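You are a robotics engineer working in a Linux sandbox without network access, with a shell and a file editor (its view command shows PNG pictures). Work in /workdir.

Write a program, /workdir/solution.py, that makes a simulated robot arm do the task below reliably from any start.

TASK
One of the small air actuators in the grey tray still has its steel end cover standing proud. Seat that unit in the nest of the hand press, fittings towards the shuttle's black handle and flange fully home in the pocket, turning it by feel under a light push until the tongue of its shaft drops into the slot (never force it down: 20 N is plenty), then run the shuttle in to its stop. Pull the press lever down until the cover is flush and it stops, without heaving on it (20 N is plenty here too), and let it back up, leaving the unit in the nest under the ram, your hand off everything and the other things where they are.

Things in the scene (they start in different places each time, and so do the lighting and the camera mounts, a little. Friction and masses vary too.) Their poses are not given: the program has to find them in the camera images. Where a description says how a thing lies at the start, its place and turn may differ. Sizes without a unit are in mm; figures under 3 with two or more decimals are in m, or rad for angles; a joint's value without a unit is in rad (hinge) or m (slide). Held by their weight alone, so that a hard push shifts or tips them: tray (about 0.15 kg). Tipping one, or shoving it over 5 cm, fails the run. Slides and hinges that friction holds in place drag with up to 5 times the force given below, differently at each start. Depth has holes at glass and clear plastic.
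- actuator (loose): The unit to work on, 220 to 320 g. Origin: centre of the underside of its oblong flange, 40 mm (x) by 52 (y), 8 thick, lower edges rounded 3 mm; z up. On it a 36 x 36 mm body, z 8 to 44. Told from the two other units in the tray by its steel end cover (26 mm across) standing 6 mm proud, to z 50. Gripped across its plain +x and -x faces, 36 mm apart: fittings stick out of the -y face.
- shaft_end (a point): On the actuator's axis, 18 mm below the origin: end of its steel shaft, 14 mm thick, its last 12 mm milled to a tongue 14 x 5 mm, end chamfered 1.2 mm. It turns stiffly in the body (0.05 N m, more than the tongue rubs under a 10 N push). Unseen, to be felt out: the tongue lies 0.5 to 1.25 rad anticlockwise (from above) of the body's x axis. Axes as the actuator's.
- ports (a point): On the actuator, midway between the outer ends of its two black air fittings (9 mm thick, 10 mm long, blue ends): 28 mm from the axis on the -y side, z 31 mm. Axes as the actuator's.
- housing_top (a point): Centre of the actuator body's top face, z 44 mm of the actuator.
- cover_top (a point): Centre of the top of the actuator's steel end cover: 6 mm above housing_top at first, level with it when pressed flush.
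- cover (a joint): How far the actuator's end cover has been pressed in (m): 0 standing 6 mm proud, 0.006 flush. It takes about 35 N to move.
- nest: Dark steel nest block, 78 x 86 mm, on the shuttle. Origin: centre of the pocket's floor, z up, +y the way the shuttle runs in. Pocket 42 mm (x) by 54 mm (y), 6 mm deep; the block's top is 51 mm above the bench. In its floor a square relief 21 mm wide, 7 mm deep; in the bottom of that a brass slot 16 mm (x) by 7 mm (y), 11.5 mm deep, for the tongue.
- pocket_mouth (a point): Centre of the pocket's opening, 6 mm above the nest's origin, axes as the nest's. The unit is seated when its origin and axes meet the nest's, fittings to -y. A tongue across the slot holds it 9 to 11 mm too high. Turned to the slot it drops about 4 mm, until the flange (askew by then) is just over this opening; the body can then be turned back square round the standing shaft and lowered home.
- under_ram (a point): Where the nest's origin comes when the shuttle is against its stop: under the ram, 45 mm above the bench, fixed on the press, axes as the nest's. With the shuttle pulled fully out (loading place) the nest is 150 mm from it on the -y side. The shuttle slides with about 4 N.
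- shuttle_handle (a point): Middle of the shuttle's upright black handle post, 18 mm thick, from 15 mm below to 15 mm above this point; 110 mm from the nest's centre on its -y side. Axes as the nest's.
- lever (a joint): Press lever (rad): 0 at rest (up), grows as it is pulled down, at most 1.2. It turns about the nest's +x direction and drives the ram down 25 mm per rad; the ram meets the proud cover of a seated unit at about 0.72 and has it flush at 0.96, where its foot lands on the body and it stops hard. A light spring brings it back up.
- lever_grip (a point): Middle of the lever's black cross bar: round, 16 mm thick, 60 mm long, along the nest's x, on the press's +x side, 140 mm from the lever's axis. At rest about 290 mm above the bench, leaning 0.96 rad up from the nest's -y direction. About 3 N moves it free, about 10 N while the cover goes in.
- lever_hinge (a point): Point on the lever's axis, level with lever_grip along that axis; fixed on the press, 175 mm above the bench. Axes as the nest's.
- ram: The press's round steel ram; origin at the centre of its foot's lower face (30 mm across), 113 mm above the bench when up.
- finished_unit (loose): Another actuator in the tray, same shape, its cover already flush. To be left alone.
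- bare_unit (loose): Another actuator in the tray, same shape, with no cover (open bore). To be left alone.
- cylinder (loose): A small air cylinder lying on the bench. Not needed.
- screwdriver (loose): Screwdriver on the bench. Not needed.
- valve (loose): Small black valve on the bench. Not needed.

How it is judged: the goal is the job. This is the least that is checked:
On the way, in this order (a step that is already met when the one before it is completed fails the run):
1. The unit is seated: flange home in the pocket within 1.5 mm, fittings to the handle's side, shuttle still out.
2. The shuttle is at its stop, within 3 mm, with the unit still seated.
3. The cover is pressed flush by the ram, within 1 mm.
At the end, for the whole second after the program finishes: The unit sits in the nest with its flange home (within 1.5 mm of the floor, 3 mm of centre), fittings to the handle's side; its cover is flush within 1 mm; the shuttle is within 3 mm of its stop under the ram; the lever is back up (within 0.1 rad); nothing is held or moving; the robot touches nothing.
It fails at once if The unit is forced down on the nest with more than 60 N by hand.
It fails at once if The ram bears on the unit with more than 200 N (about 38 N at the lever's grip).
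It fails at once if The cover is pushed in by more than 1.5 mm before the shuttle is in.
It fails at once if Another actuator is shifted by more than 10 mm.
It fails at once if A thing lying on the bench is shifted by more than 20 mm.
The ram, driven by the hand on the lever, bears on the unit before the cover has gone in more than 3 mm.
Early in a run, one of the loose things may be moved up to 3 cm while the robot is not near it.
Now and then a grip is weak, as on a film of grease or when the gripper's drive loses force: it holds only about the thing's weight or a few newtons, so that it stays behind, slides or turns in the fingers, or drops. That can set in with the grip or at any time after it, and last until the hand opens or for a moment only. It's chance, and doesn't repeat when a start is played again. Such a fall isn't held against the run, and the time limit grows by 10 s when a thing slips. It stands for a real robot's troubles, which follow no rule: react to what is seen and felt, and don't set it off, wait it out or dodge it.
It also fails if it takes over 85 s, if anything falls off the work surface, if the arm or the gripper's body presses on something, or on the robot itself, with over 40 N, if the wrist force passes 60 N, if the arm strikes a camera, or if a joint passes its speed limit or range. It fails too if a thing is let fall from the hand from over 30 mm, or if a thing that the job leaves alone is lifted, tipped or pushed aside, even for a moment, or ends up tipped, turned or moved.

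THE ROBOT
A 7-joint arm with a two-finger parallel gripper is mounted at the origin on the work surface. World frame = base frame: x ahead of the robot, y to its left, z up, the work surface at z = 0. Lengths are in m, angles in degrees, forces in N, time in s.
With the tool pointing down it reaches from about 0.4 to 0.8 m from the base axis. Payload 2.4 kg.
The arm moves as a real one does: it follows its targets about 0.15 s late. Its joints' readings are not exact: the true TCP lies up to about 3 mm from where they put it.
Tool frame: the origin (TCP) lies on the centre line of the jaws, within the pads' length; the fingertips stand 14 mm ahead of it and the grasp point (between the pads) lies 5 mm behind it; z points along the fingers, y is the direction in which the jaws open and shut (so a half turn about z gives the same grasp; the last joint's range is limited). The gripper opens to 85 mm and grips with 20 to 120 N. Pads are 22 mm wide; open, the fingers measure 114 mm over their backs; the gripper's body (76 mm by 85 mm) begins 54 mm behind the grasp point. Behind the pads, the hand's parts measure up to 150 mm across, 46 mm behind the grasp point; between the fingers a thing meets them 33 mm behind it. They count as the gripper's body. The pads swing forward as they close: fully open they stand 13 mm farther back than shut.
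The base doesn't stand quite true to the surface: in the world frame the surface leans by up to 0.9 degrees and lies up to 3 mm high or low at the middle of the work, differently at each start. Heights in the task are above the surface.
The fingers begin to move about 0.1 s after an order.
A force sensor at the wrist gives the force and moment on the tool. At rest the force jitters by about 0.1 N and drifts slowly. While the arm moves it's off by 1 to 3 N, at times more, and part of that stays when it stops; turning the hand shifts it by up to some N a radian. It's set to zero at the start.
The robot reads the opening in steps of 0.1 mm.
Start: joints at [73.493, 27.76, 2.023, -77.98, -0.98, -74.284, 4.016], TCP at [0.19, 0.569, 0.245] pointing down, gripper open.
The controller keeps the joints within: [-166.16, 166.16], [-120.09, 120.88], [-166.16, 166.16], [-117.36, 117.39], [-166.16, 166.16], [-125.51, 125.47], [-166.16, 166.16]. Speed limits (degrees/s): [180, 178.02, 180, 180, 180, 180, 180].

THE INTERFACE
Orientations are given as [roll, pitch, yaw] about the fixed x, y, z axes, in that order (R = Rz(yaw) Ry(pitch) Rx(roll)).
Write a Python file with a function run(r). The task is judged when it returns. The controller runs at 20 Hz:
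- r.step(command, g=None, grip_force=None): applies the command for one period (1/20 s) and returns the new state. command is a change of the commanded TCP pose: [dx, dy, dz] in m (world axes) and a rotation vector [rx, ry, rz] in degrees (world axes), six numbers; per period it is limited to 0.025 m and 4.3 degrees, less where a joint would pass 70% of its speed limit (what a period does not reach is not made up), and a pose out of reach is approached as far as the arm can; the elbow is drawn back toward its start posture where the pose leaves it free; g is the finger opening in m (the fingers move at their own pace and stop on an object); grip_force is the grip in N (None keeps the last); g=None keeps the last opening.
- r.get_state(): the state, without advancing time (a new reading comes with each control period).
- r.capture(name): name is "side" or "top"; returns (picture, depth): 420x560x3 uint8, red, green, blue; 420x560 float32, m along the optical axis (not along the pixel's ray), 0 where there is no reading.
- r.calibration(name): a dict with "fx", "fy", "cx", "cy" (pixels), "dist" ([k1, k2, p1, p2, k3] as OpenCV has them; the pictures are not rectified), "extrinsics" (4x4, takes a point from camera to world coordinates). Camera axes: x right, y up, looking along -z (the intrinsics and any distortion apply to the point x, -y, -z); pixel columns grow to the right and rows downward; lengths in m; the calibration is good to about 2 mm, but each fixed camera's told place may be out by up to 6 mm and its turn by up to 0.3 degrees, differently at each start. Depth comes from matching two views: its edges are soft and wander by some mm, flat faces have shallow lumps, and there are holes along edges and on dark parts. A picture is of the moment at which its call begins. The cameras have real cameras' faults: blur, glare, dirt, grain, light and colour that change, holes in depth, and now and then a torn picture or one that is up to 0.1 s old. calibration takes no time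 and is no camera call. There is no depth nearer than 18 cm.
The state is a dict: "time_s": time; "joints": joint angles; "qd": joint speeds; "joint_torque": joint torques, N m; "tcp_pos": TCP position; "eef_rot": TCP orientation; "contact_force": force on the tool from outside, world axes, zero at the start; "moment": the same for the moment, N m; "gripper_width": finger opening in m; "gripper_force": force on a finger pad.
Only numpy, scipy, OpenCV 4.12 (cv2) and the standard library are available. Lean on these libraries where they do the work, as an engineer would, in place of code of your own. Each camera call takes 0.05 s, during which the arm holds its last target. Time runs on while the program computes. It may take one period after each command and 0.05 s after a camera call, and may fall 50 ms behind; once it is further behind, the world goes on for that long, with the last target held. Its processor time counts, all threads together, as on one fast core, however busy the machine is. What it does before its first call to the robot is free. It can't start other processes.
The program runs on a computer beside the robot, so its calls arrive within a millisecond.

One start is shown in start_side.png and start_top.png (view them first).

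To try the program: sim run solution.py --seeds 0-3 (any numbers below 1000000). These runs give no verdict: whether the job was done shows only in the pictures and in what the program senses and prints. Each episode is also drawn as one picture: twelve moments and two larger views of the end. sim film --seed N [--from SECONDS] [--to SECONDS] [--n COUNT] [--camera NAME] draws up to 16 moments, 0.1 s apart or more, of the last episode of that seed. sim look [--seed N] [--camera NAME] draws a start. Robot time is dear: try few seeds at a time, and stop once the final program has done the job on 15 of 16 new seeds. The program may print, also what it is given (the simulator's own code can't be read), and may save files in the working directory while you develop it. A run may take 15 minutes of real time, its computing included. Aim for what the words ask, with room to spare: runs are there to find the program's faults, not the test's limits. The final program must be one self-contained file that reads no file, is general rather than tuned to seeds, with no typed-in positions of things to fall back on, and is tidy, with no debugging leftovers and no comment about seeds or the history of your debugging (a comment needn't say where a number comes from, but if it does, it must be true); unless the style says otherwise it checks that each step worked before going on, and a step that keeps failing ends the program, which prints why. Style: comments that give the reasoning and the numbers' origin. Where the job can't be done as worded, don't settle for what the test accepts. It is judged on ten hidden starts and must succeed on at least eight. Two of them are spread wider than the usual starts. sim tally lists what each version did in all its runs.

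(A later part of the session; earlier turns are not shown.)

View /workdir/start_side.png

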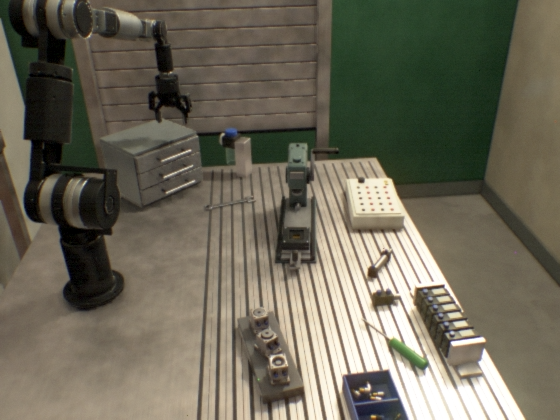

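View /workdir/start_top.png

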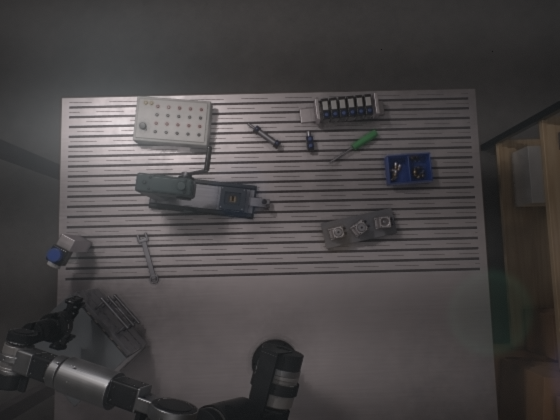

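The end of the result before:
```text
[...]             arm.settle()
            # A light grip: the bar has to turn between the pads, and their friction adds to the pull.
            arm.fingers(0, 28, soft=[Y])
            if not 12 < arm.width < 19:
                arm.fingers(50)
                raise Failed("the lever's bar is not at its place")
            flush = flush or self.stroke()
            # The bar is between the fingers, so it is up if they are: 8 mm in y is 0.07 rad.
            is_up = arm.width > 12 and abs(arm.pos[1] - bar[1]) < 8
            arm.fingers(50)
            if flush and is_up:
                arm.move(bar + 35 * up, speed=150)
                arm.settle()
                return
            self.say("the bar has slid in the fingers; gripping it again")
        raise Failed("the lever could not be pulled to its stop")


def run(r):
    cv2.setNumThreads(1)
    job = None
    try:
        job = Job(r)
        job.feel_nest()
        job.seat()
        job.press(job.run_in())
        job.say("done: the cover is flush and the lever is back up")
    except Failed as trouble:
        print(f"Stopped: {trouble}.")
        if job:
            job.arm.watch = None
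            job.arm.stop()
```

```bash
cd /workdir && wc -l solution.py && sed -n 1,420p solution.py
```

```bash
cd /workdir && sed -n 420,1000p solution.py
```

```text
1062 solution.py
"""Seat the actuator with the proud cover in the hand press and press the cover flush.

The cameras find the press and the unit, but only to about 10 mm; the slot allows
about 2. So everything that matters is then felt out:
  1. the shut fingertips feel the pocket, which also shows how far the camera is out;
  2. the unit is picked up and its tongue centred between the walls of the relief;
  3. it is turned under a light push until it drops, turned back square and lowered home;
  4. the shuttle is pushed to its stop, and the lever pulled to its own and let back up.
If the unit moves in the fingers, it is stood in the tray again and taken afresh.
"""
import functools
import itertools

import cv2
import numpy as np
from scipy import ndimage, optimize
from scipy.spatial.transform import Rotation

MM = 1e-3
X, Y, Z = np.eye(3)


class Failed(Exception):
    """A step did not work; the text says why."""


class Lost(Failed):
    """The unit is not between the fingers."""


def rot_z(angle):
    c, s = np.cos(angle), np.sin(angle)
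    return np.array([[c, -s, 0], [s, c, 0], [0, 0, 1]])


def wrap(angle):
    return (angle + np.pi) % (2 * np.pi) - np.pi


def upright(normal):
    """The smallest rotation that takes world z onto `normal`."""
    return Rotation.align_vectors([normal], [Z])[0].as_matrix()


# ------------------------------------------------------------------ seeing (world frame, m)

class Camera:
    """One fixed camera, with the bench plane as this camera sees it."""

    def __init__(self, r, name):
        self.r, self.name = r, name
        cal = r.calibration(name)
        self.K = np.array([[cal["fx"], 0, cal["cx"]], [0, cal["fy"], cal["cy"]], [0, 0, 1]])
        self.dist = np.asarray(cal["dist"], float)
        pose = np.asarray(cal["extrinsics"], float)
        self.R = pose[:3, :3] * [1, -1, -1]            # to OpenCV's camera axes
        self.eye = pose[:3, 3]
        pixels = np.mgrid[:420, :560][::-1].reshape(2, -1).T
        self.rays = self.ray(pixels).reshape(420, 560, 3).astype(np.float32)
        self.scale = None

    def ray(self, pixels):
        flat = cv2.undistortPoints(np.float32(pixels).reshape(-1, 1, 2), self.K, self.dist)[:, 0]
        return np.c_[flat, np.ones(len(flat))] @ self.R.T

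    def project(self, points):
        """Pixels of world points. Both lenses have radial distortion only, and
        cv2.projectPoints, which also works out derivatives, is too slow for the searches."""
        local = (points - self.eye) @ self.R
        flat = local[..., :2] / local[..., 2:]
        r2 = (flat ** 2).sum(-1, keepdims=True)
        flat = flat * (1 + r2 * (self.dist[0] + r2 * (self.dist[1] + r2 * self.dist[4])))
        return flat * self.K[[0, 1], [0, 1]] + self.K[:2, 2]

    def look(self, frames):
        """Merge some frames. The darkest and brightest value of each pixel is
        left out, which removes a torn frame; the mean of the rest tames grain."""
        shots = [self.r.capture(self.name) for _ in range(frames)]
        grey = np.array([cv2.cvtColor(s[0], cv2.COLOR_RGB2GRAY) for s in shots])
        grey = (grey.sum(0, np.float32) - grey.max(0) - grey.min(0)) / (frames - 2)
        # In the logarithm a contrast is the same in dim and in bright light.
        self.image = np.log(grey + 4).astype(np.float32)
        depths = np.array([s[1] for s in shots])
        count = (depths > 0).sum(0)
        depth = np.where(count > 0, depths.sum(0) / np.maximum(count, 1), np.nan).astype(np.float32)
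        if self.scale is None:
            self.fit_bench(depth)
        self.points = self.eye + self.rays * (depth * self.scale)[..., None]
        self.height = (self.points - self.origin) @ self.normal

    def fit_bench(self, depth):
        """Fit a plane to the bench within the arm's reach. Depth puts it up to 15 mm
        high or low though it is within 3, so depth is scaled to put its middle at z = 0."""
        p = (self.eye + self.rays * depth[..., None])[::2, ::2].reshape(-1, 3)
        p = p[(p[:, 0] > 0.25) & (p[:, 0] < 0.85) & (abs(p[:, 1]) < 0.6) & (abs(p[:, 2]) < 0.04)]
        self.origin = np.array([0.55, 0.0, 0.0])
        design = np.c_[p[:, :2] - self.origin[:2], np.ones(len(p))]
        keep = np.ones(len(p), bool)
        for tolerance in (15, 10, 7, 7):
            fit = np.linalg.lstsq(design[keep], p[keep, 2], rcond=None)[0]
            keep = abs(design @ fit - p[:, 2]) < tolerance * MM
        self.normal = np.r_[-fit[:2], 1] / np.linalg.norm(np.r_[fit[:2], 1])
        self.level = upright(self.normal)
        above = (self.eye - self.origin) @ self.normal
        self.scale = above / (above - fit[2])

    def at_height(self, xy, height):
        """The point with these x, y that lies `height` above the bench."""
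        z = (height - (np.asarray(xy[:2]) - self.origin[:2]) @ self.normal[:2]) / self.normal[2]
        return np.array([xy[0], xy[1], z])

    def sample(self, image, points):
        uv = self.project(points)
        return ndimage.map_coordinates(image, [uv[..., 1], uv[..., 0]], order=1, mode="nearest")

    def contrast(self, pairs):
        """From -1 to 1: how far the first point of each pair is the lighter one, on
        average. It saturates, so that one glint cannot outvote the rest."""
        values = self.sample(self.image, pairs)
        return np.tanh((values[..., 0] - values[..., 1]) / 0.5).mean(-1)


# The press's shape, in the nest's axes. What the task does not give was measured
# on top pictures of the press, rectified and averaged.
NEST_HEIGHT = 45 * MM
HEAD_HEIGHT = 222 * MM
HEAD_CENTRE_Y = 205 * MM    # from the nest with the shuttle out
LEVER_LENGTH = 140          # mm
LEVER_REST = 0.96           # rad up from -y; also the angle at which the cover is flush
HINGE = np.array([85, -3, 130])     # mm from under_ram; y was felt by gripping the bar


def outward(angle):
    """Direction from the hinge to the bar when the lever is pulled down by `angle`."""
    return np.array([0, -np.cos(LEVER_REST - angle), np.sin(LEVER_REST - angle)])


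def press_contrasts():
    """Pairs of points round the nest's origin, the first lighter than the second."""
    pairs = []
    for side in (-1, 1):
        for y in range(55, 125, 5):                      # bright bed against dark rails
            pairs.append([(side * 38, y, -27), (side * 45, y, -27)])
        for y in range(-65, 275 if side < 0 else 125, 10):   # bench against the rails
            pairs.append([(side * 60, y, -35), (side * 52, y, -27)])
        for t in range(-6, 7, 3):                        # brass against pocket floor and slot
            pairs.append([(t, side * 7.5, -7), (t, side * 14, 0)])
            pairs.append([(t, side * 7.5, -7), (t, 0, -7)])
            pairs.append([(side * 8, t * 1.3, -7), (side * 14, t * 1.3, 0)])
        for end in (-1, 1):                              # bright screws in the block's corners
            for dx, dy in ((5, 0), (-5, 0), (0, 5), (0, -5)):
                pairs.append([(side * 33, end * 37, 6), (side * 33 + dx, end * 37 + dy, 6)])
    for x in range(-30, 31, 6):                          # bed against the block's far edge
        pairs.append([(x, 47, 6), (x, 40, 6)])
    for a in np.linspace(0, 2 * np.pi, 16, endpoint=False):  # bright arm against the black handle
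        pairs.append([(k * np.cos(a), k * np.sin(a) - 110, 10) for k in (12, 6)])
    return np.array(pairs, float) * MM


def find_press(top):
    """Nest origin and yaw as the top camera sees them. The head, a flat top at a
    known height, gives a first guess; the press's contrasts refine it."""
    reach = np.hypot(top.points[..., 0], top.points[..., 1])
    high = (abs(top.height - HEAD_HEIGHT) < 0.012) & (reach > 0.38) & (top.points[..., 0] > 0.3)
    labels, count = ndimage.label(ndimage.binary_opening(ndimage.binary_closing(high), iterations=2))
    pairs = press_contrasts()

    def shifted(base, yaw, shifts):
        return base + shifts * MM @ (top.level @ rot_z(yaw))[:, :2].T

    def scores(origins, yaw):
        return top.contrast(origins[..., None, None, :] + pairs @ (top.level @ rot_z(yaw)).T)

    # Wide along y, as the shuttle need not be fully out.
    grid = np.array(list(itertools.product(range(-12, 13, 3), range(-30, 46, 3))))
    best = (-1, None, None)
    for label in range(1, count + 1):
        head = top.points[(labels == label) & high][:, :2]
        if len(head) < 200:                              # the head covers some 700 pixels
            continue
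        centre = head.mean(0)
        axis = np.linalg.svd(head - centre, full_matrices=False)[2][0]
        # The nest is at the end where something stands at its height.
        ends = np.array([top.at_height(centre - s * axis * HEAD_CENTRE_Y, NEST_HEIGHT) for s in (1, -1)])
        axis = axis * (1, -1)[np.argmin(abs(top.sample(np.nan_to_num(top.height), ends) - NEST_HEIGHT))]
        for yaw in np.arctan2(axis[1], axis[0]) - np.pi / 2 + np.radians(np.arange(-7, 7.1)):
            base = top.at_height(centre - rot_z(yaw)[:2, 1] * HEAD_CENTRE_Y, NEST_HEIGHT)
            origins = shifted(base, yaw, grid)
            found = scores(origins, yaw)
            if found.max() > best[0]:
                best = (found.max(), origins[found.argmax()], yaw)
    score, base, yaw = best
    if score < 0.2:                                      # a true fit scores 0.35 to 0.8
        raise Failed("the press is not to be seen")
    # The third unknown is the turn, scaled to mm at 200 mm from the nest.
    fit = optimize.minimize(lambda v: -scores(shifted(base, yaw, v[:2]), yaw + v[2] / 200), np.zeros(3),
                            method="Nelder-Mead",
                            options={"initial_simplex": np.vstack([np.zeros(3), np.eye(3)]), "xatol": 0.05})
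    return shifted(base, yaw, fit.x[:2]), wrap(yaw + fit.x[2] / 200)


def find_travel(top, nest, yaw):
    """How far the shuttle has to run (mm), from where the lever's black bar is seen."""
    bar = HINGE + LEVER_LENGTH * outward(0)
    pairs = np.array([[bar + (x, side * 11, 0), bar + (x, side * 5.5, 0)]
                      for x in range(-24, 25, 4) for side in (-1, 1)])
    travels = np.arange(100, 160, 0.5)
    points = (pairs + travels[:, None, None, None] * Y) * MM
    return travels[top.contrast(nest + points @ (top.level @ rot_z(yaw)).T).argmax()]


TRAY_HEIGHT = 24 * MM       # the units stand on the tray's top; from the height at which they land in the nest
KINDS = ("proud", "flush", "bare")
ZOOM = 3                    # pictures are matched enlarged, to a third of a pixel


def disc(radius, z):
    turn = np.linspace(0, 2 * np.pi, 16, endpoint=False)
    return np.c_[radius * np.cos(turn), radius * np.sin(turn), np.full(len(turn), z)]


def slab(half_x, half_y, z):
    return np.array([(sx * half_x, sy * half_y, z) for sx in (-1, 1) for sy in (-1, 1)], float)


# A unit as convex shapes (mm, from the task) with rough grey levels read off the pictures.
FLANGE = [(np.r_[slab(20, 26, 0), slab(20, 26, 8)], 0.6), (slab(20, 26, 8), 0.9)]
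BODY = [(np.r_[slab(18, 18, 8), slab(18, 18, 44)], 0.6)]
FITTINGS = [(np.concatenate([disc(4.5, y)[:, [0, 2, 1]] + (x, 0, 31) for y in (-18, -28)]), 0.25)
            for x in (-9, 9)]
TOP_FACE = [(slab(18, 18, 44), 1.0)]
LIDS = {"proud": [(np.r_[disc(14, 44), disc(13, 50)], 0.55), (disc(12.5, 50), 0.95), (disc(3, 50), 0.45)],
        "flush": [(disc(14, 44), 0.55), (disc(12.5, 44), 0.95), (disc(3, 44), 0.45)],
        "bare": [(disc(13.5, 44), 0.5), (disc(5.5, 41), 0.95)]}
LID_AREA = [(np.r_[disc(17, 44), disc(14, 50)], 1.0)]


def band_pass(image, blur):
    """Keep detail of a few pixels; shadows and glare are broader than that."""
    sharp = cv2.GaussianBlur(image, (0, 0), blur * ZOOM)
    return sharp - cv2.GaussianBlur(sharp, (0, 0), 2.0 * ZOOM)


class Patch:
    """The picture round a unit, to be compared with drawings of it shifted by up to `slack` pixels."""

    def __init__(self, camera, origin, slack):
        self.camera, self.origin, self.slack = camera, origin, slack * ZOOM
        self.lift = camera.normal * 30 * MM              # from the origin to the middle of the patch
        self.centre = camera.project(origin + self.lift)
        self.half = int(ZOOM * camera.K[0, 0] * 40 * MM / np.linalg.norm(origin - camera.eye))
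        half = self.half + self.slack
        warp = np.c_[np.eye(2) / ZOOM, self.centre - half / ZOOM]
        crop = cv2.warpAffine(camera.image, warp, (2 * half + 1,) * 2, borderMode=cv2.BORDER_REPLICATE,
                              flags=cv2.INTER_CUBIC | cv2.WARP_INVERSE_MAP)
        self.image = band_pass(crop, 0.3)

    def paint(self, shapes, yaw, ground):
        corners = np.concatenate([s for s, _ in shapes]) * MM @ (self.camera.level @ rot_z(yaw)).T
        pixels = (self.camera.project(self.origin + corners) - self.centre) * ZOOM + self.half
        canvas = np.full((2 * self.half + 1,) * 2, ground * 250, np.uint8)
        parts = np.split(np.int32(np.round(pixels * 16)), np.cumsum([len(s) for s, _ in shapes]))
        for part, (_, grey) in zip(parts, shapes):
            cv2.fillConvexPoly(canvas, cv2.convexHull(part), grey * 250, cv2.LINE_8, 4)
        return canvas

    def match(self, kind, yaw, lid_only=False):
        """Correlation with the drawing, for each shift of it."""
        facing = (self.camera.eye - self.origin) @ rot_z(yaw)[:, 1] < 0
        shapes = FLANGE + (BODY + FITTINGS if facing else FITTINGS + BODY) + TOP_FACE + LIDS[kind]
        drawing = band_pass(np.log(np.float32(self.paint(shapes, yaw, 0.6))), 0.7)
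        mask = self.paint(LID_AREA, yaw, 0) if lid_only else None
        scores = cv2.matchTemplate(self.image, drawing, cv2.TM_CCOEFF_NORMED, mask=mask)
        return np.nan_to_num(scores, posinf=0, neginf=0)

    def place(self, scores):
        """The unit's origin that goes with the best shift."""
        row, column = np.unravel_index(scores.argmax(), scores.shape)
        ray = self.camera.ray(self.centre + (np.array([column, row]) - self.slack) / ZOOM)[0]
        normal, eye = self.camera.normal, self.camera.eye
        return eye + ray * ((self.origin + self.lift - eye) @ normal) / (ray @ normal) - self.lift


def unit_bumps(top):
    """Rough origins of the three units: the best close-set trio of bumps that are
    as high as a unit and ringed by the tray's top. Depth is too lumpy for more."""
    height = np.clip(np.nan_to_num(top.height, nan=0.04), -0.01, 0.12).astype(np.float32)
    radius = np.hypot(*np.mgrid[-15:16, -15:16]) * top.eye[2] / top.K[0, 0]

    def misfit(area, level):
        return cv2.filter2D(abs(height - level), -1, np.float32(area / area.sum()))

    # The levels are as the blurred depth shows them. A unit misfits by 5 to 16 mm.
    cost = misfit(radius < 13 * MM, 0.064) + misfit((radius > 32 * MM) & (radius < 40 * MM), 0.02)
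    cost[top.points[..., 0] < 0.2] = 1
    spots = np.argwhere((cost == ndimage.minimum_filter(cost, 15)) & (cost < 0.025))
    bumps = []
    for spot in sorted(map(tuple, spots), key=lambda s: cost[s])[:8]:
        ray = top.rays[spot]
        point = top.eye + ray * (0.06 - (top.eye - top.origin) @ top.normal) / (ray @ top.normal)
        bumps.append((cost[spot], point - top.normal * (0.06 - TRAY_HEIGHT)))
    trios = [t for t in itertools.combinations(bumps, 3)   # the tray's holes are 80 mm apart
             if all(0.045 < np.linalg.norm(a[1] - b[1]) < 0.21 for a, b in itertools.combinations(t, 2))]
    if not trios:
        raise Failed("there are not three units standing in the tray")
    return [point for _, point in min(trios, key=lambda t: sum(c for c, _ in t))]


def find_unit(top, side):
    """The unit with the proud cover: its origin as the top camera sees it, its yaw,
    and its origin as the side camera sees it.

    From above, proud and flush look alike. From the side the proud cover shows a
    dark crescent, the flush one a thin ring and the bare unit a dark bore. There
    is one of each, so the three are named together."""
    aboves = [Patch(top, origin, 3) for origin in unit_bumps(top)]
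    lids = [{k: patch.match(k, 0, True) for k in KINDS} for patch in aboves]
    # The two cameras can disagree by some 25 mm (11 pixels), but by the same for
    # all three units, so one shift is sought for them together.
    wides = [Patch(side, side.at_height(patch.place(sum(lid.values())), TRAY_HEIGHT), 11)
             for patch, lid in zip(aboves, lids)]
    agreement = sum(np.max([patch.match(k, 0, True) for k in KINDS], 0) for patch in wides)
    besides = [Patch(side, patch.place(agreement), 2) for patch in wides]
    scores = [{k: patch.match(k, 0, True).max() + 0.5 * lid[k].max() for k in KINDS}
              for patch, lid in zip(besides, lids)]

    def total(names):
        return sum(score[k] for score, k in zip(scores, names))

    names = max(itertools.permutations(KINDS), key=total)
    index = names.index("proud")
    rival = max(total(n) for n in itertools.permutations(KINDS) if n[index] != "proud")
    # In a clear picture the proud unit scores over 1 of 1.5 and wins by over 0.5.
    if scores[index]["proud"] < 0.7 or total(names) - rival < 0.15:
        raise Failed("no unit in the tray is clearly the one with the proud cover")

    def fit(i, yaw):
        return aboves[i].match(names[i], yaw).max() + besides[i].match(names[i], yaw).max()

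    # Glare can hide a unit's fittings, so the way the other two face breaks a tie.
    yaws = np.radians(np.arange(-180, 180, 12))
    fits = np.array([[fit(i, yaw) for yaw in yaws] for i in range(3)])
    common = yaws[ndimage.maximum_filter1d(fits, 3, mode="wrap").sum(0).argmax()]
    yaw = yaws[np.argmax(fits[index] + 0.15 * np.cos(yaws - common))]
    yaw = max(yaw + np.radians(np.arange(-9, 10, 3)), key=lambda y: fit(index, y))
    above, beside = aboves[index], besides[index]
    return (above.place(above.match("proud", yaw) + above.match("proud", yaw, True)), yaw,
            beside.place(beside.match("proud", yaw, True)))


# ------------------------------------------------------------------ moving (nest's axes, mm)

RATE = 20                   # control periods a second
DOWN = np.diag([1.0, -1.0, -1.0])
SENSOR_ARM = 0.2            # m from the force sensor to the fingertips; measured as moment / force


class Arm:
    """The arm, in mm and in the nest's frame as the top camera first saw it.

    The hand's turn is `yaw` about z, never wrapped because it stands for the last
    joint, and then a small `lean` (a rotation vector) away from straight down."""

    def __init__(self, r, origin, axes):
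        self.r, self.origin, self.axes = r, origin, axes
        self.state = r.get_state()
        self.zero = np.zeros(6)
        turn = self.measured_turn().as_matrix()
        self.yaw = np.arctan2(turn[1, 0], turn[0, 0])
        self.lean = Rotation.from_matrix(turn @ rot_z(-self.yaw)).as_rotvec()
        self.goal = self.pos
        self.sent_goal, self.sent_turn = self.pos, self.turn()   # the controller's target, as far as known
        self.grip = 20          # N
        self.watch = None       # called after every period, to raise if something is amiss

    def local(self, point):
        return (point - self.origin) @ self.axes / MM

    def world(self, point):
        return self.origin + self.axes @ point * MM

    def turn(self):
        return Rotation.from_rotvec(self.lean) * Rotation.from_rotvec(self.yaw * Z)

    def measured_turn(self):
        hand = Rotation.from_euler("xyz", self.state["eef_rot"], degrees=True).as_matrix()
        return Rotation.from_matrix(self.axes.T @ hand @ DOWN)

    @property
    def pos(self):
        return self.local(self.state["tcp_pos"])

    @property
    def width(self):
        return self.state["gripper_width"] / MM

    @property
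    def wrench(self):
        """Force and moment since tare()."""
        return np.r_[self.state["contact_force"] @ self.axes, self.state["moment"] @ self.axes] - self.zero

    @property
    def force(self):
        """Force on the fingers. Sideways it is taken from the moments, which are
        quieter and shift far less when the hand turns."""
        wrench = self.wrench
        return np.array([-wrench[4] / SENSOR_ARM, wrench[3] / SENSOR_ARM, wrench[2]])

    def step(self, opening=None):
        turn = self.turn()
        command = np.r_[self.axes @ (self.goal - self.sent_goal) * MM,
                        self.axes @ (turn * self.sent_turn.inv()).as_rotvec(degrees=True)]
        self.sent_goal, self.sent_turn = self.goal.copy(), turn
        self.state = self.r.step(command, g=None if opening is None else opening * MM, grip_force=self.grip)
        if self.watch:
            self.watch()

    def wait(self, seconds):
        for _ in range(round(seconds * RATE)):
            self.step()
```

```text
            self.step()

    def stop(self):
        self.goal = self.pos
        self.wait(0.2)

    def tare(self):
        """Take the present load as zero; returns by how much the vertical force had changed."""
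        readings = []
        for _ in range(3):
            self.step()
            readings.append(self.wrench)
        change = np.mean(readings, 0)
        self.zero = self.zero + change
        return change[2]

    def move(self, *points, yaw=None, lean=None, speed=300, limit=15):
        """Go through the points in one smooth run, with rounded corners. A force
        over `limit` on the way is a collision: the arm stops and the step fails."""
        path = np.array([self.goal, *points], float)
        along = np.r_[0, np.cumsum(np.linalg.norm(np.diff(path, axis=0), axis=1) + 1e-9)]
        start = np.r_[self.yaw, self.lean]
        change = np.r_[self.yaw if yaw is None else yaw, self.lean if lean is None else lean] - start
        # Steady speed (turning at most 75 of the 86 degrees/s allowed), smoothed by a short window.
        count = int(np.ceil(RATE * max(along[-1] / speed, np.linalg.norm(change) / np.radians(75))))
        share = np.arange(1, count + 1) / count
        poses = np.c_[np.array([np.interp(share * along[-1], along, axis) for axis in path.T]).T,
                      start + share[:, None] * change]
        window = 2 if along[-1] < 25 and abs(change[0]) < 0.1 else 6
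        padded = np.vstack([[np.r_[path[0], start]] * (window - 1), poses, [poses[-1]] * (window - 1)])
        for i in range(count + window - 1):
            pose = padded[i:i + window].mean(0)
            self.goal, self.yaw, self.lean = pose[:3], pose[3], pose[4:]
            self.step()
            if np.linalg.norm(self.force) > limit:
                self.stop()
                raise Failed("the hand ran into something on its way")

    def settle(self):
        """Let the arm catch up, in free space. Joint friction leaves it about 1 mm off;
        more than that is motion the controller dropped on the way, and is made up."""
        for _ in range(4):
            for i in range(RATE):
                before = self.pos
                self.step()
                if i > 2 and np.linalg.norm(self.pos - before) < 0.2:
                    break
            askew = (self.turn() * self.measured_turn().inv()).magnitude() > np.radians(0.7)
            if np.linalg.norm(self.goal - self.pos) < 1.6 and not askew:
                return
            target = self.goal
            self.goal, self.sent_goal = self.pos, self.pos
            if askew:
                self.sent_turn = self.measured_turn()
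            self.move(target, speed=60)
        if np.linalg.norm(self.goal - self.pos) > 4:
            raise Failed("the arm does not reach its place")

    def touch(self, direction, reach, speed, force=2.5):
        """Advance until something resists. Returns where the TCP was stopped (None if
        nowhere) and backs off at once, for the arm lags and is 4 to 10 N/mm stiff or more."""
        start = self.goal.copy()
        for i in range(1, int(reach / speed * RATE) + 5):
            self.goal = start + direction * min(i * speed / RATE, reach)
            self.step()
            if -self.force @ direction > force:
                break
        else:
            return None
        self.goal = start + direction * ((self.pos - start) @ direction - 1.0)
        places = [self.pos]
        while len(places) < 4 or (-self.force @ direction > max(force, 5) and len(places) < 15):
            self.step()
            places.append(self.pos)
            if len(places) > 3:
                self.goal = self.goal - 0.3 * direction
        return max(places, key=lambda p: p @ direction)

    def give_way(self, directions, slack=0.7):
        """Shift the goal along with any force over `slack` in these directions. The gain
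        (mm a period per N) halves a force in about 0.2 s, as fast as the lag allows."""
        for direction in directions:
            force = self.force @ direction
            self.goal = self.goal + direction * np.clip(0.05 * (force - np.clip(force, -slack, slack)), -1, 1)

    def bear_down(self, force):
        """Shift the goal so as to press down with this force; the gain is lower, as z is stiffer."""
        self.goal = self.goal + Z * np.clip(0.03 * (self.force[2] - force), -0.3, 0.3)

    def rest(self, force, reach):
        """Lower, by at most `reach`, until the held thing stands; returns the TCP's height."""
        heights = [self.pos[2]]
        while heights[0] - heights[-1] < reach and len(heights) < 4 * RATE:
            self.bear_down(force)
            self.give_way([X, Y], slack=1.5)
            self.step()
            heights.append(self.pos[2])
            if len(heights) > 5 and np.ptp(heights[-4:]) < 0.1 and self.force[2] > 0.7 * force:
                break
        return heights[-1]

    def fingers(self, opening, grip=None, soft=()):
        """Open or close, giving way in the `soft` directions, until the fingers stand."""
        self.grip = grip or self.grip
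        self.step(opening)
        widths = []
        while len(widths) < 5 or (np.ptp(widths[-3:]) > 0.25 and len(widths) < 30):
            self.give_way(soft)
            self.step()
            widths.append(self.width)


# ------------------------------------------------------------------ the job
# Heights are in mm over the pocket's floor.

TIP = 14                    # the shut fingertips stand this far ahead of the TCP
TIP_HALF = np.array([6.4, 11])      # their half size across the pads (felt in the pocket) and along them
GRASP = 27                  # TCP over the unit's origin: fingertips about 6 mm clear of the flange
GRIP = 70                   # N on the unit
ON_TONGUE = 11              # unit's origin with its tongue on the relief's floor: 18 - 7
CARRY = 62                  # unit's origin on the way: its shaft clears the other units by 20 mm
SQUARE = np.pi / 2          # hand yaw at which the held unit is square to the nest, with room to turn clockwise
PUSH = 6                    # N while turning: the tongue then rubs less than the shaft holds


class Job:
    def __init__(self, r):
        self.top, self.side = Camera(r, "top"), Camera(r, "side")
        self.top.look(6)
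        self.side.look(3)
        nest, self.press_yaw = find_press(self.top)
        self.seen_travel = find_travel(self.top, nest, self.press_yaw)
        # Each camera's turn is up to 0.3 degrees out, so the mean is the better vertical.
        normal = self.top.normal + self.side.normal
        self.arm = Arm(r, nest, upright(normal / np.linalg.norm(normal)) @ rot_z(self.press_yaw))
        self.nest = None            # the nest's origin in the arm's own readings; also the camera's error
        self.pad_force = 0          # what the pads read when the present grip was taken
        self.tray_pose = None       # TCP place and hand yaw of the grasp in the tray
        self.weak = False           # whether the present grip has shown signs of giving
        self.weight = None          # of the unit, N
        self.missed_slot = False
        self.felt_home = False

    def say(self, text):
        print(f"{self.arm.state['time_s']:5.1f} s  {text}")

    def over_nest(self):
        return self.nest + (CARRY + GRASP) * Z

    # ---- the nest

    def feel_nest(self):
        """The camera may be 10 mm out, too much for the slot or for a grasp that must
        not shove the tray. So the shut fingertips feel out the pocket first."""
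        arm = self.arm
        high = 345 - NEST_HEIGHT / MM                    # over the press's head and its lever
        rim = np.array([-30, 0, 6 + TIP])                # the block's top beside the pocket
        arm.step(opening=0)
        arm.move(np.r_[arm.goal[:2] * 0.95, high], (-60, -20, high), (-30, -20, 200), rim + 11 * Z,
                 yaw=SQUARE, lean=np.zeros(3), speed=400)
        arm.settle()
        arm.tare()
        hit = arm.touch(-Z, 22, 10)
        if hit is None:
            raise Failed("the nest block is not where it was seen")
        floor = hit[2] - TIP - 6
        over, inside = floor + TIP + 9, floor + TIP + 2
        for x, y in ((0, 0), (9, 0), (-9, 0), (0, 10), (0, -10)):
            arm.move((*arm.goal[:2], over), (x, y, over), speed=80)
            arm.wait(0.1)
            if arm.touch(-Z, over - inside, 12) is None:
                break
        else:
            raise Failed("the pocket is not where it was seen")
        play = np.array([21, 27]) - TIP_HALF
        right = arm.touch(X, 2 * play[0] + 3, 20)
        if right is None:
            raise Failed("the pocket's wall is not to be felt")
        arm.move(arm.goal - X * (2 * play[0] - 6), speed=70)
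        left = arm.touch(-X, 10, 15)
        if left is None or abs(right[0] - left[0] - 2 * play[0]) > 2.5:
            raise Failed("what the fingers feel is not the pocket")
        x = (right[0] + left[0]) / 2
        arm.move((x, y, inside), speed=70)
        # One wall will do along y: the near one, gently, for the shuttle slides with 4 N.
        near = arm.touch(-Y, 2 * play[1] + 3, 15, force=1.5)
        if near is None:
            raise Failed("the pocket's wall is not to be felt")
        self.nest = np.array([x, near[1] + play[1], floor])
        self.say(f"nest felt, {np.linalg.norm(self.nest):.1f} mm from where it was seen")
        arm.move(arm.goal + 3 * Y, self.over_nest())

    # ---- holding the unit

    def mind_grip(self):
        """A sound grip keeps its pad force within 3 N under every load of this job; when
        it gives, the reading jumps up or down. The fingers then squeeze their hardest."""
        arm = self.arm
        if arm.width < 20:                               # less than the cover, the last thing to hold it by
            raise Lost("the unit has slipped out of the fingers")
        if abs(arm.state["gripper_force"] - self.pad_force) > 4.5 and not self.weak:
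            self.weak, arm.grip = True, 120
            self.say("the grip has gone weak")

    def insist_on_sound_grip(self):
        self.mind_grip()
        if self.weak:
            raise Failed("it is not fit to carry the unit")

    def insist_on_no_sliding(self):
        """The pad force collapses while the unit really slides; standing on its tongue, it then leans over."""
        self.mind_grip()
        if self.arm.state["gripper_force"] < 0.6 * GRIP:
            raise Failed("the unit has moved in the fingers")

    def grip(self):
        """Close on the standing unit's body. A sound grip reads within 3 N of the force
        asked for; one that does not is let go and taken afresh."""
        arm = self.arm
        for attempt in range(3):
            if attempt:
                self.say("the grip is weak; taking it again")
                arm.fingers(40)
            # The pads swing down as they close, and the unit must not be dragged sideways.
            arm.fingers(0, GRIP, soft=[rot_z(arm.yaw)[:, 1], 0.7 * Z])
            if not 33.5 < arm.width < 38.5:
                raise Lost(f"the fingers closed to {arm.width:.0f} mm, not on the body's plain faces")
            self.pad_force = arm.state["gripper_force"]
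            if abs(self.pad_force - GRIP) < 5:
                break
        self.weak = False
        arm.watch = self.mind_grip

    def let_go(self, opening=55):
        arm = self.arm
        arm.watch = None
        arm.stop()
        arm.fingers(max(opening, arm.width))

    def reach_down(self, place):
        """Bring the open fingers down round the unit."""
        arm = self.arm
        arm.settle()
        arm.tare()
        above = arm.goal.copy()
        try:
            arm.move(place, speed=70, limit=6)
        except Failed:
            arm.move(above, speed=100, limit=np.inf)
            raise Lost("a finger came down on something") from None
        arm.settle()
        arm.tare()

    # ---- the tray

    def go_to_unit(self):
        """Look at the tray while the hand is out of the way over the nest, then go there."""
        arm = self.arm
        for tries_left in (2, 1, 0):
            arm.move((*arm.goal[:2], self.over_nest()[2]), self.over_nest())
            arm.step(opening=62)
            arm.wait(0.1)
            self.top.look(6)
            self.side.look(6)
            try:
                seen, yaw, beside = find_unit(self.top, self.side)
            except Failed:
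                if tries_left:
                    continue
                raise
            likeness = Patch(self.side, beside, 1).match("proud", yaw, True).max()
            origin = arm.local(seen) + self.nest
            origin[2] = self.nest[2] + (TRAY_HEIGHT - NEST_HEIGHT) / MM
            # The last joint stands at about the bearing less the hand's yaw. With the elbow's
            # help that spans a full turn, so go whichever way round keeps it within +-180 degrees.
            bearing = np.arctan2(seen[1], seen[0])
            self.tray_pose = origin + GRASP * Z, bearing - wrap(bearing - yaw - SQUARE) - self.press_yaw
            arm.move((*origin[:2], arm.goal[2]), origin + 78 * Z, yaw=self.tray_pose[1], speed=350)
            # The tray may have been moved meanwhile. The side camera sees in under the hand.
            self.side.look(3)
            if Patch(self.side, beside, 1).match("proud", yaw, True).max() > 0.6 * likeness:
                self.say(f"unit found, {np.linalg.norm(origin[:2]):.0f} mm from the nest")
                return
            self.say("the unit is no longer where it was seen")
        raise Failed("the unit does not stay where it is seen")

    def lift(self):
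        """Grip the unit and lift it straight up, so that a grip that gives lets it back into its hole."""
        arm = self.arm
        place = self.tray_pose[0]
        self.reach_down(place)
        self.grip()
        arm.watch = self.insist_on_sound_grip
        for _ in range(8):                               # 12 mm, giving way so as not to drag the tray
            arm.goal = arm.goal + 1.5 * Z
            arm.give_way([X, Y])
            arm.step()
        arm.wait(0.25)
        self.weight = -arm.tare()
        if self.weight < 1.1:                            # it weighs 2.2 to 3.1 N
            raise Failed("the unit stays behind")
        arm.move((*arm.goal[:2], self.over_nest()[2]), speed=200)
        self.say(f"unit lifted, {self.weight:.1f} N")

    def put_back(self):
        """Stand the unit in its hole in the tray again: let go there, it sits upright
        on its flange, however it had turned in the fingers."""
        arm = self.arm
        arm.watch = self.mind_grip
        arm.stop()
        place, yaw = self.tray_pose
        if np.linalg.norm((arm.pos - place)[:2]) > 20:
            self.leave_nest()
            arm.move((*place[:2], arm.goal[2]), place + 45 * Z, yaw=yaw)
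        # It can have moved only along the pads. Beside the hole, its shaft stops it 18 mm high.
        highest = 0
        for shift in (0, 5, -5, 10, -10, 0):
            height = highest + 4 if highest else min(arm.goal[2] - place[2], 30)
            arm.move((*arm.goal[:2], place[2] + height), place + rot_z(yaw) @ (shift, 0, height), speed=100)
            arm.settle()
            arm.tare()
            hit = arm.touch(-Z, max(height, 0) + 6, 18, force=1.8)
            if hit is None or hit[2] - place[2] < max(10, highest - 8):
                self.let_go()
                return
            highest = max(highest, hit[2] - place[2])
        raise Failed("the unit does not go back into its hole")

    # ---- seating it

    def carry(self):
        """To the nest by the shortest way. A weak grip cannot be mended in the air, so the hand goes on."""
        self.arm.watch = self.mind_grip
        self.arm.move(self.over_nest(), self.nest + (GRASP + 38) * Z, yaw=SQUARE, speed=330)

    def leave_nest(self):
        """Lift the unit out of the nest. It is turned square first, so that it can be
        gripped again if it stays behind."""
        arm = self.arm
        arm.move(arm.goal + 1.5 * Z, yaw=SQUARE, limit=30)
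        standing = arm.goal.copy()
        arm.move(standing + 12 * Z, speed=50, limit=30)
        arm.wait(0.25)
        if self.weak and arm.force[2] > 0.8:             # since the unit hung free: the nest still bears some of it
            arm.move(standing, speed=50, limit=30)
            self.let_go(40)
            self.grip()
        arm.move((*standing[:2], self.over_nest()[2]), speed=150)

    def feel_walls(self, axis):
        """Where along this axis the tongue meets a wall on either side; None if it does not.
        The force is barely over the sensor's noise: 0.6 N can swing a greasy unit in the fingers."""
        far = self.arm.touch(axis, 12, 10, force=0.5)
        near = None if far is None else self.arm.touch(-axis, 17, 10, force=0.5)
        return None if near is None else (far @ axis, near @ axis)

    def find_relief(self):
        """Put the tongue into the relief and centre it between the walls. Returns the TCP's
        place with the tongue on the relief's floor, or None if it went straight into the slot.

        The fingers centre the unit in x; in y it is only as good as the camera."""
        arm = self.arm
        expected = self.nest + (GRASP + ON_TONGUE) * Z
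        for last, dy in ((False, 0), (False, 5), (False, -5), (True, 0)):
            # From 13 mm up the tongue is level with the block's top; a unit that has slid hangs lower.
            clear = expected[2] + (27 if self.weak else 13)
            if arm.goal[2] < clear:
                arm.move((*arm.goal[:2], clear), speed=60)
            arm.move((expected[0], expected[1] + dy, clear), yaw=SQUARE, speed=80)
            arm.settle()
            arm.tare()
            arm.watch = self.insist_on_no_sliding
            hit = arm.touch(-Z, clear - expected[2] + 17, 11)
            if hit is None:
                raise Failed("nothing is felt under the unit")
            # Beside the relief it stands 7 mm higher; the grasp's height is good to about 3.
            if hit[2] > expected[2] + 5.5 and not (last or self.weak):
                continue
            arm.move((*arm.goal[:2], hit[2] + 2.8), speed=20)
            arm.wait(0.15)
            walls = self.feel_walls(Y)
            if walls is None:
                continue
            # The tongue has at least 7 mm of play in the relief, but only 2 in the slot.
            centre = np.array([expected[0], np.mean(walls), hit[2]])
            if np.ptp(walls) > 5:
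                if self.missed_slot:                     # then x is in doubt too
                    arm.move((*centre[:2], arm.goal[2]), speed=30)
                    centre[0] = self.nest[0] = np.mean(self.feel_walls(X) or centre[0])
                return centre
            if hit[2] > expected[2] - 5 and not self.weak:
                raise Failed("the unit is wedged high in the nest")
            arm.move((*centre[:2], arm.goal[2]), speed=30)
            return None
        raise Failed("the relief is not to be felt")

    def push(self):
        """The force on the tongue while turning. A weak grip can add little to the unit's weight."""
        return self.weight + 1.3 if self.weak else PUSH

    def turn_in(self, centre):
        """Turn the unit under a light push until its tongue drops, then back to square, and
        lower it. Returns whether it was felt to go all the way home in a sound grip."""
        arm = self.arm
        offset = centre - self.nest                      # the unit's axis is off the hand's, so the hand circles it

        def turn_to(angle):
            now = arm.yaw - SQUARE
            arm.goal[:2] += (rot_z(angle) @ offset - rot_z(now) @ offset)[:2]
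            arm.yaw = SQUARE + angle
            if abs(arm.wrench[5]) > 0.4:                 # N m; the shaft turns with 0.05
                raise Failed("the unit jams as it is turned")

        arm.move((*centre[:2], centre[2] + 1), speed=30)
        arm.wait(0.15)
        standing = max(centre[2], arm.rest(self.push(), 3.5))
        # Clockwise by up to 1.25 rad, or more if an earlier try has turned the shaft. (The
        # other way round would also find the slot, but the shaft has an end stop in the body.)
        # 20 degrees/s: the tongue fits the slot over 17 degrees, and needs 0.5 s to sink past its chamfer.
        for angle in np.arange(0, -1.85, -np.radians(20) / RATE):
            if arm.pos[2] < standing - 2.4:          # twice the chamfer
                break
            turn_to(angle)
            arm.give_way([X, Y], slack=2)
            arm.bear_down(self.push())
            arm.step()
        else:
            self.missed_slot = True
            raise Failed("the tongue does not drop into the slot")
        arm.watch = self.mind_grip
        drop = standing - arm.rest(self.push(), 5)
        if drop > 7:                                     # the flange lands on the block after 5 at most
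            raise Failed("the fingers slide down the unit")
        self.say(f"tongue dropped {drop:.1f} mm, {np.degrees(SQUARE - arm.yaw):.0f} degrees round")
        sound = not self.weak
        if self.weak:                                    # on its flange it can be let go, and rights itself
            self.let_go(40)
            self.grip()
        askew = arm.pos[2]
        arm.goal[2] = askew + 1                          # flange just clear, tongue still 4 mm in
        while arm.yaw < SQUARE:
            turn_to(min(arm.yaw - SQUARE + np.radians(60) / RATE, 0))
            arm.give_way([X, Y], slack=1)
            arm.step()
        arm.wait(0.2)
        home = arm.rest(9, 9)
        if askew - home < 3:                             # let go like this, it might topple
            raise Failed("the flange does not enter the pocket")
        # From tongue to home is 11 mm, less the 0.4 by which the tongue sinks onto the slot's edges.
        return sound and not self.weak and abs(standing - home - 10.6) < 0.6

    def cover_height(self):
        """Height of the cover's top, by a touch far lighter than the 35 N that would move it."""
        arm = self.arm
        clear = self.nest + (50 + 18 + 2 + TIP) * Z       # over a unit even if it stands on the pocket's floor
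        if arm.goal[2] < clear[2]:
            arm.move((*arm.goal[:2], clear[2]), speed=150)
        arm.step(opening=0)
        arm.move(clear, yaw=SQUARE, speed=100)
        arm.fingers(0, 20)
        arm.tare()
        hit = arm.touch(-Z, 17, 15)
        hit = arm.touch(-Z, 12, 7) if hit is None else hit   # slowest where the cover should be
        return None if hit is None else hit[2] - TIP - self.nest[2]

    def take_from_nest(self, cover):
        arm = self.arm
        arm.move(arm.goal + 3 * Z, speed=30)
        arm.fingers(85)                                  # wide, for it may lean
        self.reach_down(self.nest + (cover - 50 + GRASP) * Z)
        self.grip()

    def insert(self):
        """Seat the held unit and let go of it."""
        centre = self.find_relief()
        if centre is None:
            self.arm.watch = self.mind_grip
            self.arm.rest(9, 9)
        else:
            self.felt_home = self.turn_in(centre)
        self.let_go()

    def seat(self):
        """Bring the unit from the tray and seat it. Each kind of trouble has its own way back."""
        arm = self.arm
        from_tray = [self.lift, self.carry, self.insert]
        steps = [self.go_to_unit, *from_tray]
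        for _ in range(6):
            try:
                for step in steps:
                    step()
            except Lost as trouble:
                self.say(trouble)
                self.let_go()
                if np.linalg.norm((arm.pos - self.nest)[:2]) > 20:
                    steps = [self.go_to_unit, *from_tray]    # it may stand in its hole still, or again
                    continue
            except Failed as trouble:
                if arm.watch is None:                    # nothing in the hand to try again with
                    raise
                self.say(f"{trouble}; standing the unit in the tray to start again")
                steps = [self.put_back, *from_tray]
                continue
            if self.felt_home:
                self.say("unit seated")
                return
            # The hand's own height proves nothing if the unit may have slid in it.
            cover = self.cover_height()
            if cover is None or cover < 49:
                raise Failed("no unit with a proud cover stands in the nest")
            if cover < 51:
                self.say(f"unit seated, its cover {cover:.1f} mm over the pocket's floor")
                return
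            self.say(f"the unit stands {cover - 50:.1f} mm too high; taking it back to the tray")
            steps = [functools.partial(self.take_from_nest, cover), self.put_back, *from_tray]
        raise Failed("the unit could not be seated in six tries")

    # ---- the press

    def run_in(self):
        """Push the handle post with the side of the shut fingers. Returns under_ram."""
        arm = self.arm
        # Fingertips 8 mm under the pocket's floor: well down the post, clear of the arm it stands on.
        on_post = self.nest + (0, -110 - 9 - TIP_HALF[1], TIP - 8)
        clear = max(arm.goal[2], self.nest[2] + 50 + TIP + 12)   # over the unit's cover
        arm.move((*arm.goal[:2], clear), speed=200)
        arm.wait(0.1)
        arm.grip = 20
        arm.step(opening=0)
        arm.move((on_post[0], on_post[1] - 6, clear + 10), speed=250)
        arm.move(on_post - 6 * Y, speed=200)
        arm.settle()
        arm.tare()
        arm.move(on_post + 2 * Y, speed=25, limit=32)    # it may drag with 20 N
        arm.move(on_post + (self.seen_travel - 9) * Y, speed=80, limit=35)
        arm.wait(0.1)
        for _ in range(3):
            stop = arm.touch(Y, 25, 12, force=-arm.force[1] + 7)
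            if stop is None:
                raise Failed("the shuttle's stop is not to be felt")
            travel = stop[1] - on_post[1]
            if travel > self.seen_travel - 6:
                self.say(f"shuttle at its stop after {travel:.1f} mm ({self.seen_travel:.1f} by the camera)")
                arm.move(arm.goal - 10 * Y, speed=60, limit=45)
                return self.nest + travel * Y
        raise Failed(f"the shuttle sticks {self.seen_travel - travel:.0f} mm short of the ram")

    def swing(self, angle, speed):
        """One period along the lever's arc at `speed` mm/s, giving way along the lever."""
        arm = self.arm
        turn = speed / RATE / LEVER_LENGTH
        arm.goal = arm.goal + LEVER_LENGTH * (outward(angle + turn) - outward(angle))
        arm.give_way([outward(angle + turn)])
        arm.step()
        return angle + turn

    def stroke(self):
        """Pull the gripped bar down to its hard stop and bring it back up. Returns whether
        the stop was felt. The bar rolls up the pads by a few mm, so the stop comes at a
        hand angle of about 0.99; much later than that, the bar has slid."""
        arm = self.arm
        hinge = arm.pos - LEVER_LENGTH * outward(0)

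        def reached():
            _, y, z = arm.pos - hinge
            return LEVER_REST - np.arctan2(z, -y)

        def load():
            return -arm.force @ np.cross(X, outward(reached()))

        angle, angles, pressing = 0, [], []
        for _ in range(14 * RATE):
            angles.append(reached())
            if 0.8 < angles[-1] < 0.93:
                pressing.append(load())
            # The stop is a load clearly over what moves the cover, with the lever standing still.
            near_stop = angles[-1] > 0.945
            most = np.clip(np.median(pressing) + 5, 17, 24) if near_stop and pressing else 24
            stopped = len(angles) > 5 and np.ptp(angles[-5:]) < 0.003 and load() > most - 2
            if stopped or angles[-1] > 1.12:
                break
```

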